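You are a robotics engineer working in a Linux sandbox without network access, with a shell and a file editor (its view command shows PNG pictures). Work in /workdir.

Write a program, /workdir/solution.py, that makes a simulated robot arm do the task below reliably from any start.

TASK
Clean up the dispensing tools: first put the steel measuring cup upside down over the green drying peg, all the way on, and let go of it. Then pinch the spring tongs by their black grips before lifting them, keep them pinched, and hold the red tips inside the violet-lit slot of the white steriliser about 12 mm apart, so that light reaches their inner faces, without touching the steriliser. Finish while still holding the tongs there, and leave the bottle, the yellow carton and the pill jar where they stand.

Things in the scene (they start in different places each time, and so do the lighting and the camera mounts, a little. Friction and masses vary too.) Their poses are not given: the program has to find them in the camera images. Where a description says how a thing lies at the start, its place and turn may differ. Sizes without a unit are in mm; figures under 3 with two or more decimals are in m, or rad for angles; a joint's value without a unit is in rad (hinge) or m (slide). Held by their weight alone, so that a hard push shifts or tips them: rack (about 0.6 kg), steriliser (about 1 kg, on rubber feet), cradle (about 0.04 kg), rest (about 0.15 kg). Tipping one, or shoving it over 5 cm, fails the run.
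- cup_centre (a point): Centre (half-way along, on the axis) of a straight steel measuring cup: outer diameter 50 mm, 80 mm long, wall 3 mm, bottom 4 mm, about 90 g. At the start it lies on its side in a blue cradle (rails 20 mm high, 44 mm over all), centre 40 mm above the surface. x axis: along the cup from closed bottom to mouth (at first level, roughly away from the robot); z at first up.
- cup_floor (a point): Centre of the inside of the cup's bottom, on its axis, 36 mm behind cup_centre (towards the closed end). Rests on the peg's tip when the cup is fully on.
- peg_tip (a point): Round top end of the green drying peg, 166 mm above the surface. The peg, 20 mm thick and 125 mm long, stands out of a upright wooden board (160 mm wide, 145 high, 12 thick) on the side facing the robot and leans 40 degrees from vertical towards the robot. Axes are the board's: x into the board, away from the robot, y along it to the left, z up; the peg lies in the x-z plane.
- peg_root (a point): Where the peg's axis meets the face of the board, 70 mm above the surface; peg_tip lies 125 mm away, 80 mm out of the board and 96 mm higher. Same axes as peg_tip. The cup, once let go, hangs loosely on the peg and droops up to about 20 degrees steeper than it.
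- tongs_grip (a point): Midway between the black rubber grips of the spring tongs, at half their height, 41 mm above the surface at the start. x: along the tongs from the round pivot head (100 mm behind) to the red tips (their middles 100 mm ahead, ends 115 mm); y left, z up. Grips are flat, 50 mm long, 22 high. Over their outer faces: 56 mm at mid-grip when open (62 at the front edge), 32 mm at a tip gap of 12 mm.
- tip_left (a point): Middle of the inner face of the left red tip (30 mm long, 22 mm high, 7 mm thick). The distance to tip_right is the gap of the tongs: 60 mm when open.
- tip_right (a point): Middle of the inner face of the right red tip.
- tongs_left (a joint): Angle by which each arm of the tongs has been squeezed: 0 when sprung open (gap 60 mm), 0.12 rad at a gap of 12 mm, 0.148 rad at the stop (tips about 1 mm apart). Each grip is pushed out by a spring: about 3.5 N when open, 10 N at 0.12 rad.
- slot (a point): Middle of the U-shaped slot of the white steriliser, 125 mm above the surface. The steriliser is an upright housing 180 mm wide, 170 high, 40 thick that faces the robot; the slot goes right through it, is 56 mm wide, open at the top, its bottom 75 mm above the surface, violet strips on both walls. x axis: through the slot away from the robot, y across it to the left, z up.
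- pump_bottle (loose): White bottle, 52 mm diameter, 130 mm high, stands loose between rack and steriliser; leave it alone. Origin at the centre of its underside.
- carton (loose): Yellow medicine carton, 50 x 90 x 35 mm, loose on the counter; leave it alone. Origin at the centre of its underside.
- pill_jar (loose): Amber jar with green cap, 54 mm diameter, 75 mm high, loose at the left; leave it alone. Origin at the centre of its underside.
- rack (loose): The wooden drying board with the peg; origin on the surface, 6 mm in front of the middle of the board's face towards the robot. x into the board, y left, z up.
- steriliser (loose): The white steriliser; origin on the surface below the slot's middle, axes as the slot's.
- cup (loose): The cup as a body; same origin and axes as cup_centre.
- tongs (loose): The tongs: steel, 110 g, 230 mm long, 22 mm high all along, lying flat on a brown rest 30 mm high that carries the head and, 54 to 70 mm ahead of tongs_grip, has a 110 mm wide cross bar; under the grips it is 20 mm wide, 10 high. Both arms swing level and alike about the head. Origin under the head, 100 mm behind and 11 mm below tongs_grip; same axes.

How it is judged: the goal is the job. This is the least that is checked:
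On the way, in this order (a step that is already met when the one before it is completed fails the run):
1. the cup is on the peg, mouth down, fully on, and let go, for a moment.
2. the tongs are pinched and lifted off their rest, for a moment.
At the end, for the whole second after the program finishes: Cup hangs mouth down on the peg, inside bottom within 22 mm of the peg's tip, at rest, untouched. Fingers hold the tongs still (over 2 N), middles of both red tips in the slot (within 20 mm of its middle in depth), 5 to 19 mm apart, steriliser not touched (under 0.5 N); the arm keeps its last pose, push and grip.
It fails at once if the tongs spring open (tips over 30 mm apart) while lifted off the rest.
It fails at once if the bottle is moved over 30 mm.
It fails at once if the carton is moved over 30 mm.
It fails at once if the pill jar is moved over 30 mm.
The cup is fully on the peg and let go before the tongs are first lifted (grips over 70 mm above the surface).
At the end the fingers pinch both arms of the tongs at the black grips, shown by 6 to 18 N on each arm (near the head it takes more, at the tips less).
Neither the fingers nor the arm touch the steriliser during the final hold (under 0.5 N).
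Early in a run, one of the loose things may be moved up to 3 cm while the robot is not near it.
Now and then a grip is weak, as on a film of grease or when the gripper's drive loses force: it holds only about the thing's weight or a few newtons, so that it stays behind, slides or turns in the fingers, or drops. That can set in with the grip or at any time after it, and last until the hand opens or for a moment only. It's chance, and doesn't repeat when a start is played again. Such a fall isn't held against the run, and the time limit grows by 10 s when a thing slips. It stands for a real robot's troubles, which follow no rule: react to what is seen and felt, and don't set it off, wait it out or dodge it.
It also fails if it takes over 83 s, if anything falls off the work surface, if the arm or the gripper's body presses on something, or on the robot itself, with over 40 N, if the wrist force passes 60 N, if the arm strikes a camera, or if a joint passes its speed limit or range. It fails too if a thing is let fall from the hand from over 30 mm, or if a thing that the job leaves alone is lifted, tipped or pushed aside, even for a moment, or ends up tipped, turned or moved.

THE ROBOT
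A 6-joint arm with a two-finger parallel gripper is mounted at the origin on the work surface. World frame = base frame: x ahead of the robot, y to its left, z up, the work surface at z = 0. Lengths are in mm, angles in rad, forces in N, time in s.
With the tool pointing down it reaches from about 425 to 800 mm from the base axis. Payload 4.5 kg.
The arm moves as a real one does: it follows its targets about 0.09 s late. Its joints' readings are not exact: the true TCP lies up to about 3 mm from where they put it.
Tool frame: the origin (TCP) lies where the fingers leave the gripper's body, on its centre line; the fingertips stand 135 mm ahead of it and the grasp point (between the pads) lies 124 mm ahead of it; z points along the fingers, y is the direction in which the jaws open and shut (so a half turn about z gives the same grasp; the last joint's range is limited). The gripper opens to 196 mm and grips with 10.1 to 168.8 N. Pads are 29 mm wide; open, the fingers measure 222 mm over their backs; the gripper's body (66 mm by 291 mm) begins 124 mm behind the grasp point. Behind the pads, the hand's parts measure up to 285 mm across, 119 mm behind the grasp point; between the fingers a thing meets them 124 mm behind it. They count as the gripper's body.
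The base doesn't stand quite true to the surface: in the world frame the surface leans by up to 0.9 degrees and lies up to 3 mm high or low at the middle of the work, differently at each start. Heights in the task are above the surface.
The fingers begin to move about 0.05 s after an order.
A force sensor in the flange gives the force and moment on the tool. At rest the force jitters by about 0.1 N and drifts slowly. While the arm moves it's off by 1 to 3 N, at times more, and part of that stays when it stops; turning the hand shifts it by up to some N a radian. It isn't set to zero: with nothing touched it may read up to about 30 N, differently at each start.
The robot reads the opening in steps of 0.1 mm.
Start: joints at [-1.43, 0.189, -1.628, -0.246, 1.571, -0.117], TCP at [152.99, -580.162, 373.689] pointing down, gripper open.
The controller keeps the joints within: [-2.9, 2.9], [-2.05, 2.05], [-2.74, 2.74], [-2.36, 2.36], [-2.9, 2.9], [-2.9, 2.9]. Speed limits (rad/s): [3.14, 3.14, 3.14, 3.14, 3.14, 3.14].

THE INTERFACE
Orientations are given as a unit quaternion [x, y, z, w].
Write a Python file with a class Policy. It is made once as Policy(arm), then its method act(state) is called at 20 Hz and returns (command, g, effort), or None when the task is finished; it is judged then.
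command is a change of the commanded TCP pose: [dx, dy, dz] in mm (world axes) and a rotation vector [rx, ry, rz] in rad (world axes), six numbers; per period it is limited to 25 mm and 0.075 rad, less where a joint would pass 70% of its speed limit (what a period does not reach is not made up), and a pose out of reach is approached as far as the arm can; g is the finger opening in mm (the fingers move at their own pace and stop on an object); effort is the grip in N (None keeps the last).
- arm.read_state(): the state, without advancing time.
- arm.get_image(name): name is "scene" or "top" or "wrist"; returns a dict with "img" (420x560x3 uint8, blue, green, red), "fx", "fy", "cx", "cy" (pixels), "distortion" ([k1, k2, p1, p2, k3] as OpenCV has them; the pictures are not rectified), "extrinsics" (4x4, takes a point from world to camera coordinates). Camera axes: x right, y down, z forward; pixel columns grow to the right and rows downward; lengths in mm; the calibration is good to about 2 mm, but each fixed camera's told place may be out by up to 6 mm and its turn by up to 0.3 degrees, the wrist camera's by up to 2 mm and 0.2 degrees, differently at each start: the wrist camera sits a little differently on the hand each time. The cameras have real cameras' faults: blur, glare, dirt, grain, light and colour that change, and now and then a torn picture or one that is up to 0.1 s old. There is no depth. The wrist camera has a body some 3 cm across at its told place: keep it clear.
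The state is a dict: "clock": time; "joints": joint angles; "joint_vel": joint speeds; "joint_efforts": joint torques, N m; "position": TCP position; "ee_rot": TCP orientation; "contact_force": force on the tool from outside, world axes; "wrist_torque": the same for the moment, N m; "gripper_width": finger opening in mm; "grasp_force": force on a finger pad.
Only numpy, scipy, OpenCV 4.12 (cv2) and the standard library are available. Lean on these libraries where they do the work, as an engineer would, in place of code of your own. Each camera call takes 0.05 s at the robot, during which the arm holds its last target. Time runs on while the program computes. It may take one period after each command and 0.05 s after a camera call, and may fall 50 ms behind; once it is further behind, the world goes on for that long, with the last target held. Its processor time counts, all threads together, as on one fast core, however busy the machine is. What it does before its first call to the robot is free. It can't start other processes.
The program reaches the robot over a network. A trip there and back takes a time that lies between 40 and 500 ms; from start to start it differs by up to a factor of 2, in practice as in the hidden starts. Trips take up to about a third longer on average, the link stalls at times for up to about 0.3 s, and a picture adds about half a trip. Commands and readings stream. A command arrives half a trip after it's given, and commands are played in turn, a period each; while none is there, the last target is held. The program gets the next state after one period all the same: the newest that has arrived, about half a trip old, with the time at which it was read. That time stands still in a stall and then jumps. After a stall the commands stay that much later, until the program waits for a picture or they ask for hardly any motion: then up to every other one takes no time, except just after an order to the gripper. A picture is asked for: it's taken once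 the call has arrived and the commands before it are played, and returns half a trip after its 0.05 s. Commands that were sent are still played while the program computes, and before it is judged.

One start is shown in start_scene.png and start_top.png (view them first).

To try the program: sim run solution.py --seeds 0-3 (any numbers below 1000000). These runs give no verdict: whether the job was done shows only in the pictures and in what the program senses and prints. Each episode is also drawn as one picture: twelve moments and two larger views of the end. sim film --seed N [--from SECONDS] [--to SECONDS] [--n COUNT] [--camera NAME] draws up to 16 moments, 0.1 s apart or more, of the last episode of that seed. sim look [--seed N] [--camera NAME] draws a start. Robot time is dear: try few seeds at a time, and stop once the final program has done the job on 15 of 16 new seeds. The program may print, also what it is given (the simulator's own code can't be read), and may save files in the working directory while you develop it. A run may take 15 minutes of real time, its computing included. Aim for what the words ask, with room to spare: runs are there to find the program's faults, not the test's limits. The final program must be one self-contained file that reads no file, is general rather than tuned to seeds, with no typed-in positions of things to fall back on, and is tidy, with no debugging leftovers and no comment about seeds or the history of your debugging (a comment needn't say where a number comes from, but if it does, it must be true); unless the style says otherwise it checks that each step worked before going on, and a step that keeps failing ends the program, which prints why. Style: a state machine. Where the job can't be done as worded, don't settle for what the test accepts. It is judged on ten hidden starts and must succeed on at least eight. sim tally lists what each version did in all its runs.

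View /workdir/start_scene.png

View /workdir/start_top.png

```bash
cd /workdir; ls -la; sim --help; sim run --help; sim look --help; sim film --help; nproc; python3 -V
```

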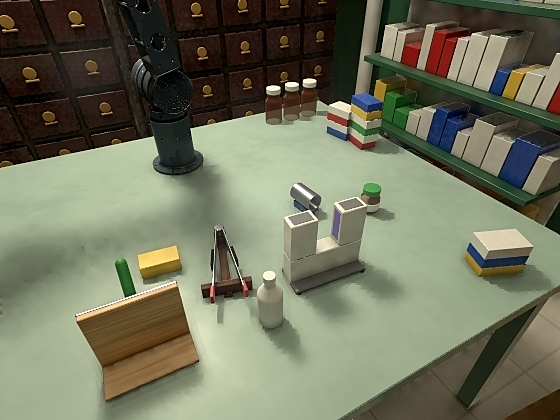

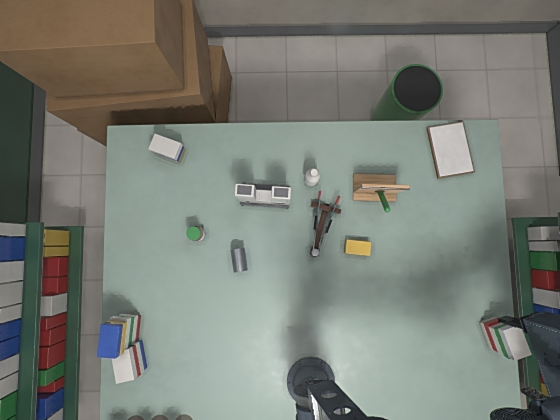

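```text
total 556
drwxr-xr-x  3 agent agent   4096 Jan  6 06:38 .
drwxr-xr-x 23 root  root    4096 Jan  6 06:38 ..
drwxr-xr-x  2 agent agent   4096 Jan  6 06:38 pics
-rw-r--r--  1 agent agent 326873 Jan  1  1970 start_scene.png
-rw-r--r--  1 agent agent 227379 Jan  1  1970 start_top.png
usage: sim [-h] {run,look,film,tally} ...

positional arguments:
  {run,look,film,tally}

options:
  -h, --help            show this help message and exit
usage: sim run [-h] [--seeds SEEDS] [--film] program

positional arguments:
  program

options:
  -h, --help     show this help message and exit
  --seeds SEEDS
  --film
usage: sim look [-h] [--seed SEED] [--camera CAMERA]

options:
  -h, --help       show this help message and exit
  --seed SEED
  --camera CAMERA
usage: sim film [-h] [--seed SEED] [--from START] [--to STOP] [--n N]
                [--camera CAMERA]

options:
  -h, --help       show this help message and exit
  --seed SEED
  --from START
  --to STOP
  --n N
  --camera CAMERA
4
Python 3.13.15
```

```bash
cd /workdir; for s in 0 1 2; do sim look --seed $s; done; sim look --seed 0 --camera wrist; ls pics; python3 -c "import cv2,scipy,numpy;print(cv2.__version__,scipy.__version__,numpy.__version__)"; pip list 2>/dev/null
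```

```text
picture: /workdir/pics/look_1.png
picture: /workdir/pics/look_2.png
picture: /workdir/pics/look_3.png
picture: /workdir/pics/look_4.png
look_1.png
look_2.png
look_3.png
look_4.png
4.12.0 1.16.1 2.3.5
```

View /workdir/pics/look_1.png

View /workdir/pics/look_2.png

View /workdir/pics/look_3.png

View /workdir/pics/look_4.png

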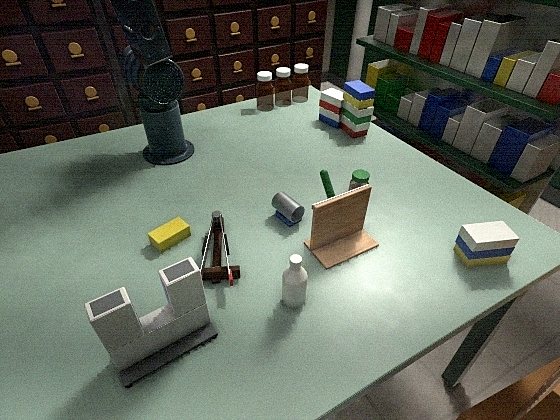

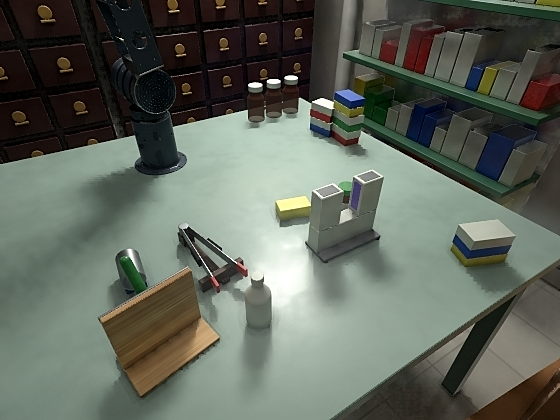

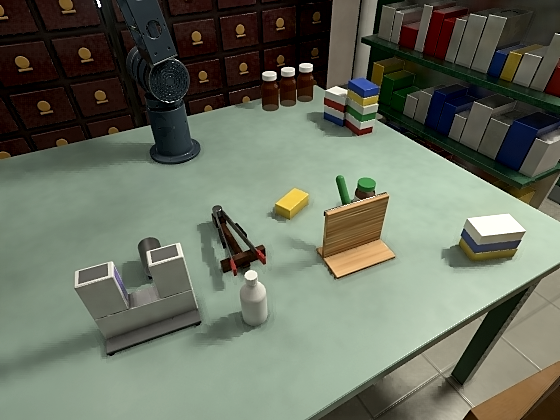

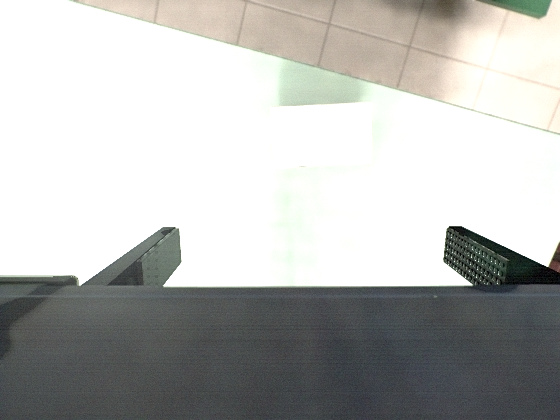

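```bash
mkdir -p /workdir/dev/data; cd /workdir; cat > dev/probe.py <<'E'
import numpy as np, pickle, time, os
from scipy.spatial.transform import Rotation as R
class Policy:
    def __init__(s, arm):
        s.arm=arm; s.log=[]; s.imgs=[]; s.gen=s.run()
    def act(s, st):
        s.st=st; s.log.append(st)
        try: return next(s.gen)
        except StopIteration:
            pickle.dump((s.log,s.imgs),open('/workdir/dev/data/probe_%d.pkl'%len(os.listdir('/workdir/dev/data')),'wb')); return None
    def snap(s,n):
        t=s.arm.read_state()['clock']
        im=s.arm.get_image(n); st=s.arm.read_state(); s.imgs.append((n,im,st)); print(n,t,st['clock'])
    def go(s,p,r,n):
        p0,r0=s.p,s.r; rv=(r*r0.inv()).as_rotvec(); p=np.array(p,float); u0=0
        for i in range(n):
            u=.5-.5*np.cos(np.pi*(i+1)/n)
            yield np.r_[(p-p0)*(u-u0),rv*(u-u0)],196,None
            u0=u
        s.p,s.r=p,r
        for i in range(8): yield np.zeros(6),196,None
    def run(s):
        print(s.st)
        s.p=np.array(s.st['position']); s.r=R.from_quat(s.st['ee_rot']); print(s.r.as_matrix())
        for n in ['top','scene','wrist']:
            s.snap(n); print({k:v for k,v in s.imgs[-1][1].items() if k!='img'})
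        T=np.eye(4);T[:3,:3]=s.r.as_matrix();T[:3,3]=s.p
        print(np.linalg.inv(T)@np.linalg.inv(np.array(s.imgs[-1][1]['extrinsics'])))
        r0=s.r
        for a in [.5,.9,1.31,1.7]:
            az=-1.313+a
            yield from s.go([540*np.cos(az),540*np.sin(az),400],R.from_rotvec([0,0,a])*r0,20)
            s.snap('wrist'); print(s.st['joints'],s.st['position'])
        rb=R.from_rotvec([0,0,1.313])*r0
        for p,rv in [([450,0,400],[0,-.5,0]),([600,0,400],[0,.4,0]),([500,100,420],[.3,0,.5])]:
            yield from s.go(p,R.from_rotvec(rv)*rb,30)
            s.snap('wrist'); print(s.st['joints'],s.st['position'])
        s.snap('scene');s.snap('top')
E
sim run dev/probe.py --seeds 0
```

```text
seed 0: ran (15.06 s)
  peaks (forces smoothed over 0.04 s; joint_speed as a share of its limit): {'wrist_N': 3.35, 'joint_speed': 0.51}
  printed:
    {'clock': 0.0, 'joints': array([-1.43000839,  0.18927305, -1.62800904, -0.24561527,  1.570801  ,
           -0.11702396]), 'joint_vel': array([ 8.54259199e-04, -2.87373388e-04, -1.46743212e-03, -1.05733678e-03,
           -1.77364784e-03,  6.89145014e-05]), 'joint_efforts': array([-5.09337441e-02, -3.68634358e+01,  3.14836671e+01, -8.26572825e+00,
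           -1.39780746e-02,  1.68999500e-02]), 'position': array([ 152.9819667 , -580.14222269,  373.31584052]), 'ee_rot': array([ 7.92137973e-01, -6.10341906e-01, -3.09768430e-04, -3.05755947e-04]), 'contact_force': array([  6.27404222,  12.04724042, -20.17839543]), 'wrist_torque': array([ 0.41449608, -0.02138005,  0.11663368]), 'grasp_force': 0.0, 'gripper_width': 196.47500000000002}
    [[ 2.54965325e-01 -9.66950190e-01 -1.17527339e-04]
     [-9.66949811e-01 -2.54965329e-01  8.62531100e-04]
     [-8.63990008e-04 -1.06272484e-04 -9.99999621e-01]]
    top 0.0 0.1583
    {'fx': 341.8625, 'fy': 341.38124999999997, 'cx': 283.56, 'cy': 212.11625, 'distortion': array([-0.05513,  0.06234, -0.00062,  0.00087, -0.02063]), 'extrinsics': array([[-7.35189824e-03, -9.99953679e-01, -6.21208574e-03,
             8.67946113e+01],
           [-9.96756789e-01,  7.82595262e-03, -8.00915594e-02,
             5.93892611e+02],
           [ 8.01364649e-02,  5.60311365e-03, -9.96768154e-01,
             1.21404526e+03],
           [ 0.00000000e+00,  0.00000000e+00,  0.00000000e+00,
             1.00000000e+00]])}
    scene 0.1583 0.375
    {'fx': 358.575, 'fy': 358.575, 'cx': 277.1375, 'cy': 215.01250000000002, 'distortion': array([0.05, 0.  , 0.  , 0.  , 0.  ]), 'extrinsics': array([[ 5.00684065e-01,  8.65565956e-01,  1.05376774e-02,
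            -3.71650137e+02],
           [ 5.68487221e-01, -3.19610754e-01, -7.58070739e-01,
            -2.08460517e+02],
           [-6.52792269e-01,  3.85544474e-01, -6.52087196e-01,
             1.24202481e+03],
           [ 0.00000000e+00,  0.00000000e+00,  0.00000000e+00,
             1.00000000e+00]])}
    wrist 0.375 0.5583
    {'fx': 344.53125, 'fy': 344.05, 'cx': 282.4575, 'cy': 211.1625, 'distortion': array([-0.05506,  0.06144, -0.00035,  0.00123, -0.02112]), 'extrinsics': array([[-9.67088063e-01, -2.54441881e-01, -8.72049589e-05,
             2.20413593e+01],
           [-2.48418555e-01,  9.44120236e-01,  2.16622257e-01,
             5.55929104e+02],
           [-5.50354424e-02,  2.09514462e-01, -9.76255494e-01,
             6.19092178e+02],
           [ 0.00000000e+00,  0.00000000e+00,  0.00000000e+00,
             1.00000000e+00]])}
    [[-5.41318099e-04 -9.76442160e-01 -2.15778624e-01  7.67804370e+01]
     [ 9.99999853e-01 -5.32579337e-04 -9.86432346e-05 -2.16347484e+01]
     [-1.85998231e-05 -2.15778645e-01  9.76442305e-01 -1.10715685e+02]
     [ 0.00000000e+00  0.00000000e+00  0.00000000e+00  1.00000000e+00]]
    wrist 1.9583 2.175
    [-0.94315708  0.01392979 -1.73656829 -0.17998245  1.57109119 -0.13045082] [ 371.10938008 -392.12223102  400.4848803 ]
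    wrist 3.575 3.7833
    [-0.54323931  0.01410031 -1.73642607 -0.17988148  1.57051415 -0.13020121] [ 494.47480243 -216.80241168  400.44630953]
    wrist 5.175 5.3833
    [-0.13318759  0.0141323  -1.73644739 -0.17980495  1.57148522 -0.13021102] [539.92166166  -1.52632639 400.40074496]
    wrist 6.7917 6.9917
    [ 0.25673577  0.01418852 -1.73643728 -0.17981399  1.5704499  -0.1302152 ] [500.03361098 203.64226824 400.37799398]
    wrist 8.8917 9.0917
    [-0.19423898 -0.27673501 -2.42558282 -1.07000975  1.66357638 -0.17086844] [4.50069479e+02 8.62241065e-02 4.00397489e+02]
    wrist 10.9917 11.2083
    [-0.1051887   0.42313779 -0.98506789  0.55963137  1.53068737 -0.09691821] [ 5.99872620e+02 -2.37948386e-01  4.00783900e+02]
    wrist 13.125 13.325
    [-0.04248465 -0.05998308 -1.70521019  0.01433624  1.85427169 -0.5587401 ] [500.07195211  99.92176203 420.27019385]
    scene 13.325 13.525
    top 13.525 13.7083
seed 0 drawn, picture: /workdir/pics/film_1_0.png
1 run
```

```bash
cd /workdir; cat > dev/mont.py <<'E'
import cv2,numpy as np
def mont(ims,path,cols=3,scale=1):
    ims=[cv2.resize(i,None,fx=scale,fy=scale,interpolation=cv2.INTER_CUBIC) if scale!=1 else i for i in ims]
    h=max(i.shape[0] for i in ims);w=max(i.shape[1] for i in ims)
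    rows=(len(ims)+cols-1)//cols
    o=np.zeros((rows*h,cols*w,3),np.uint8)
    for k,i in enumerate(ims): o[k//cols*h:k//cols*h+i.shape[0],k%cols*w:k%cols*w+i.shape[1]]=i
    cv2.imwrite(path,o)
E
cd dev; python3 -c "
import pickle;from mont import *
l,i=pickle.load(open('data/probe_0.pkl','rb'));mont([x[1]['img'] for x in i],'m.png')"
```

View /workdir/dev/m.png

View /workdir/pics/film_1_0.png

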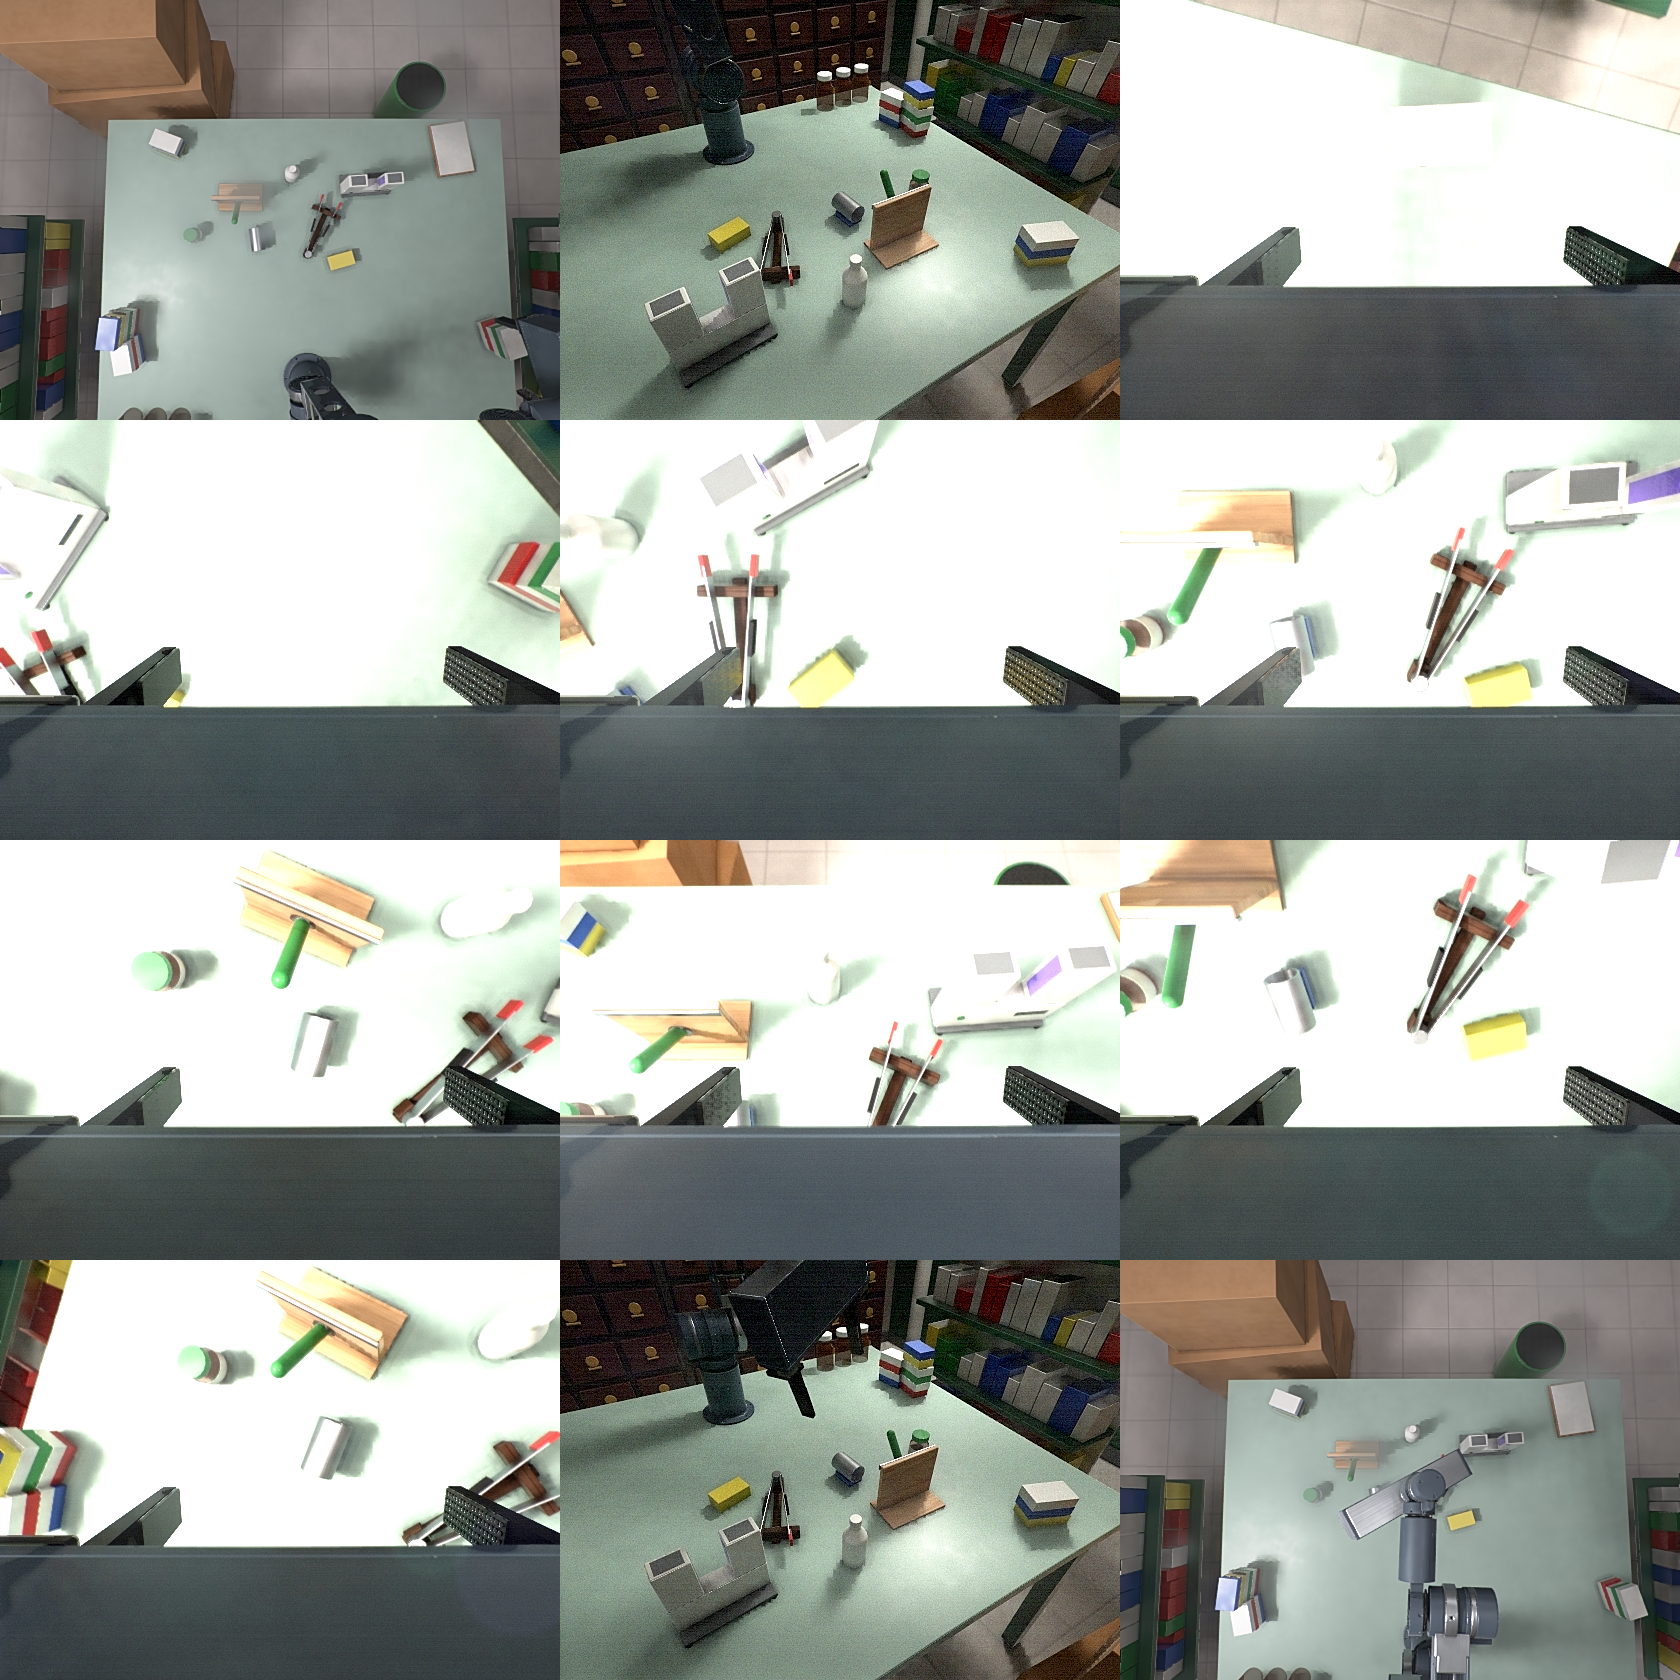

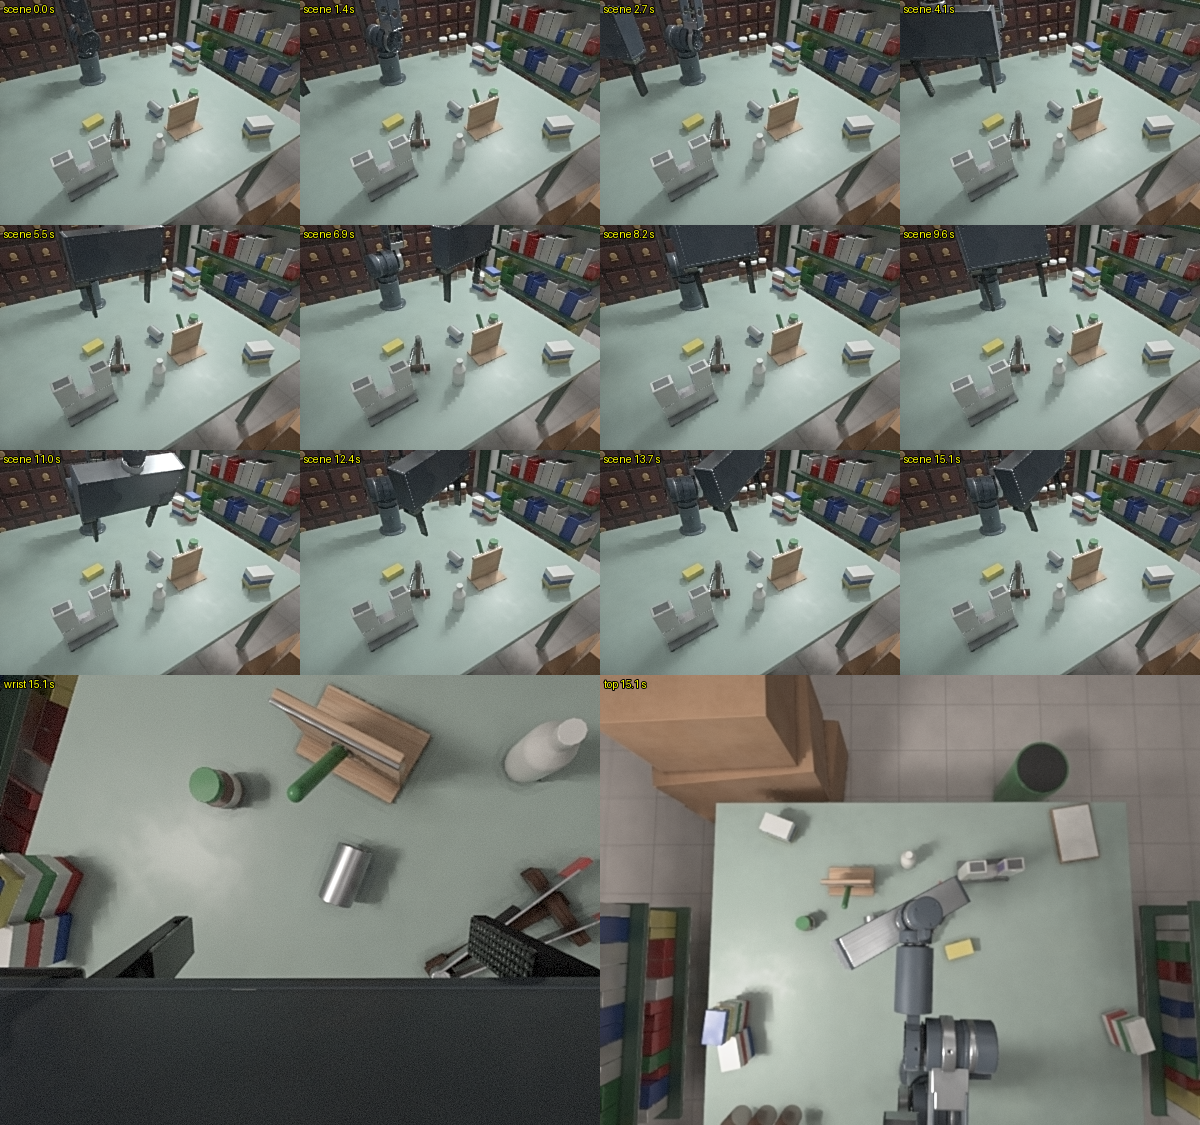

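```bash
cd /workdir/dev; cat > fk.py <<'E'
import pickle,numpy as np
from scipy.spatial.transform import Rotation as R
from scipy.optimize import least_squares
np.set_printoptions(precision=3,suppress=True,linewidth=160)
l,i=pickle.load(open('data/probe_0.pkl','rb'))
Q=np.array([s['joints'] for s in l]);P=np.array([s['position'] for s in l]);Rr=R.from_quat([s['ee_rot'] for s in l])
q0=Q[0]
def fk(x,q):
    Rm=R.identity(len(q));p=np.zeros((len(q),3))
    for j in range(6):
        a=x[6*j:6*j+3];a=a/np.linalg.norm(a);c=x[6*j+3:6*j+6]
        r=R.from_rotvec(np.outer(q[:,j]-q0[j],a))
        p=p+Rm.apply(c-r.apply(c));Rm=Rm*r
    return p+Rm.apply(P[0]),Rm*Rr[0]
def res(x):
    p,r=fk(x,Q);return np.r_[(p-P).ravel(),300*(r*Rr.inv()).as_rotvec().ravel(),[np.linalg.norm(x[6*j:6*j+3])-1 for j in range(6)],1e-4*x]
best=None
h=np.array([-np.sin(-1.43),np.cos(-1.43),0]);f=np.array([np.cos(-1.43),np.sin(-1.43),0])
x0=np.r_[0,0,1,0,0,0, h,0,0,150, -h,80*f+[0,0,550], h,450*f+[0,0,550], f,500*f+[0,0,550], 0,0,-1,P[0]]
for s in [(1,1),(1,-1),(-1,1),(-1,-1)]:
    x=x0.copy();x[24:27]*=s[0];x[30:33]*=s[1]
    r=least_squares(res,x,max_nfev=60)
    print(r.cost)
    if best is None or r.cost<best.cost:best=r
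Z=R.from_rotvec([0,0,1.43])
for j in range(6):print(Z.apply(best.x[6*j:6*j+3]),Z.apply(best.x[6*j+3:6*j+6]))
print(Z.apply(P[0]),np.abs(best.fun).max())
for s in l[::6]: print(round(s['clock'],2),s['position'],s['contact_force'],s['wrist_torque'])
E
python3 fk.py
```

```text
0.007974020488846415
3150.0601223489166
3150.0600574400437
3150.060021183854
[-0. -0.  1.] [0. 0. 0.]
[0. 1. 0.] [ -0.      0.002 264.41 ]
[-0. -1. -0.] [ 70.355  -0.003 631.672]
[0. 1. 0.] [371.548  -0.003 555.891]
[ 1.    -0.    -0.001] [  0.488  70.06  556.213]
[-0.001  0.    -1.   ] [595.544  70.058  -0.515]
[595.87   70.056 373.316] 0.06316718360289861
0.0 [ 152.982 -580.142  373.316] [  6.274  12.047 -20.178] [ 0.414 -0.021  0.117]
0.85 [ 158.984 -575.213  374.193] [  3.599   8.932 -20.364] [0.159 0.27  0.096]
1.17 [ 231.09  -513.715  383.448] [  3.858  11.036 -21.415] [0.289 0.176 0.096]
1.45 [ 322.904 -434.565  394.882] [  3.943  11.236 -19.253] [ 0.415 -0.06   0.109]
1.77 [ 370.685 -392.403  400.183] [  3.065  13.137 -20.708] [ 0.427 -0.018  0.102]
2.27 [ 371.12  -392.178  400.612] [  1.943  12.198 -20.626] [0.322 0.106 0.089]
2.57 [ 384.19  -374.328  400.274] [  0.452   9.518 -19.847] [0.12  0.248 0.073]
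2.88 [ 435.92  -301.11   400.465] [  1.697   9.819 -20.093] [0.21  0.029 0.09 ]
3.17 [ 483.528 -231.793  400.676] [  0.172  11.94  -20.916] [0.429 0.008 0.087]
3.47 [ 494.404 -216.76   400.48 ] [ -1.359  10.238 -20.438] [0.217 0.153 0.067]
3.98 [ 494.883 -216.074  400.385] [ -2.125   8.412 -19.953] [0.016 0.238 0.055]
4.28 [ 505.383 -168.193  400.112] [ -1.345   7.741 -19.233] [0.017 0.192 0.05 ]
4.58 [525.342 -70.897 400.358] [ -2.008   8.264 -20.517] [0.149 0.168 0.053]
4.88 [538.465  -6.969 400.434] [ -1.986   9.665 -19.813] [0.392 0.09  0.068]
5.17 [539.922  -1.526 400.401] [ -3.235   7.121 -20.26 ] [0.076 0.155 0.047]
5.68 [539.051   5.468 400.118] [ -1.797   5.03  -19.594] [-0.219  0.083  0.027]
5.98 [525.875  73.912 400.186] [ -2.237   6.079 -19.341] [-0.03   0.121  0.039]
6.29 [507.07  166.429 400.457] [ -5.127   5.079 -19.392] [0.175 0.142 0.039]
6.58 [499.915 203.243 400.409] [ -3.949   5.217 -20.211] [0.098 0.122 0.04 ]
7.09 [500.086 203.663 400.357] [ -3.941   4.569 -20.41 ] [-0.027  0.107  0.03 ]
7.39 [497.641 193.796 399.909] [ -3.544   6.299 -19.341] [0.089 0.144 0.049]
7.68 [487.54  151.923 400.113] [ -4.488   6.12  -21.018] [0.009 0.516 0.077]
7.99 [472.123  88.407 400.226] [ -4.402   5.524 -22.766] [-0.088  1.07   0.098]
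8.28 [458.453  33.135 400.212] [ -1.811   6.729 -23.79 ] [-0.107  1.537  0.1  ]
8.58 [450.761   2.407 400.196] [ -1.942   6.822 -24.411] [-0.099  1.791  0.099]
8.89 [450.069   0.086 400.397] [ -1.697   7.896 -23.666] [0.02  1.773 0.179]
9.39 [452.328  -0.126 400.632] [ -3.048   7.84  -23.598] [0.016 1.812 0.166]
9.68 [472.253  -0.286 401.007] [ -3.296   7.338 -22.294] [0.039 1.498 0.133]
9.99 [514.211  -0.423 401.192] [ -3.904   8.777 -21.481] [0.07  0.572 0.078]
10.28 [557.472  -0.486 401.355] [ -3.32    6.903 -18.935] [ 0.08  -0.359  0.01 ]
10.59 [591.887  -0.53  400.869] [ -1.754   7.727 -17.442] [ 0.1   -1.073 -0.058]
10.89 [599.88   -0.406 400.702] [ -2.774   7.517 -16.932] [ 0.099 -1.147 -0.066]
11.42 [599.913   0.058 400.294] [ -2.395   6.858 -17.318] [ 0.073 -1.194 -0.061]
11.72 [589.058  10.903 401.877] [ -2.122   5.808 -16.719] [-0.045 -1.093 -0.044]
12.03 [563.397  36.652 407.321] [ -2.951   4.988 -18.589] [-0.264 -0.773 -0.014]
12.32 [533.438  66.613 413.485] [ -3.4     5.202 -19.081] [-0.555 -0.438  0.022]
12.62 [509.016  90.987 418.388] [ -4.385   4.322 -19.411] [-0.845 -0.203  0.067]
12.93 [500.153  99.807 420.273] [ -3.795   3.297 -19.798] [-0.99  -0.173  0.058]
```

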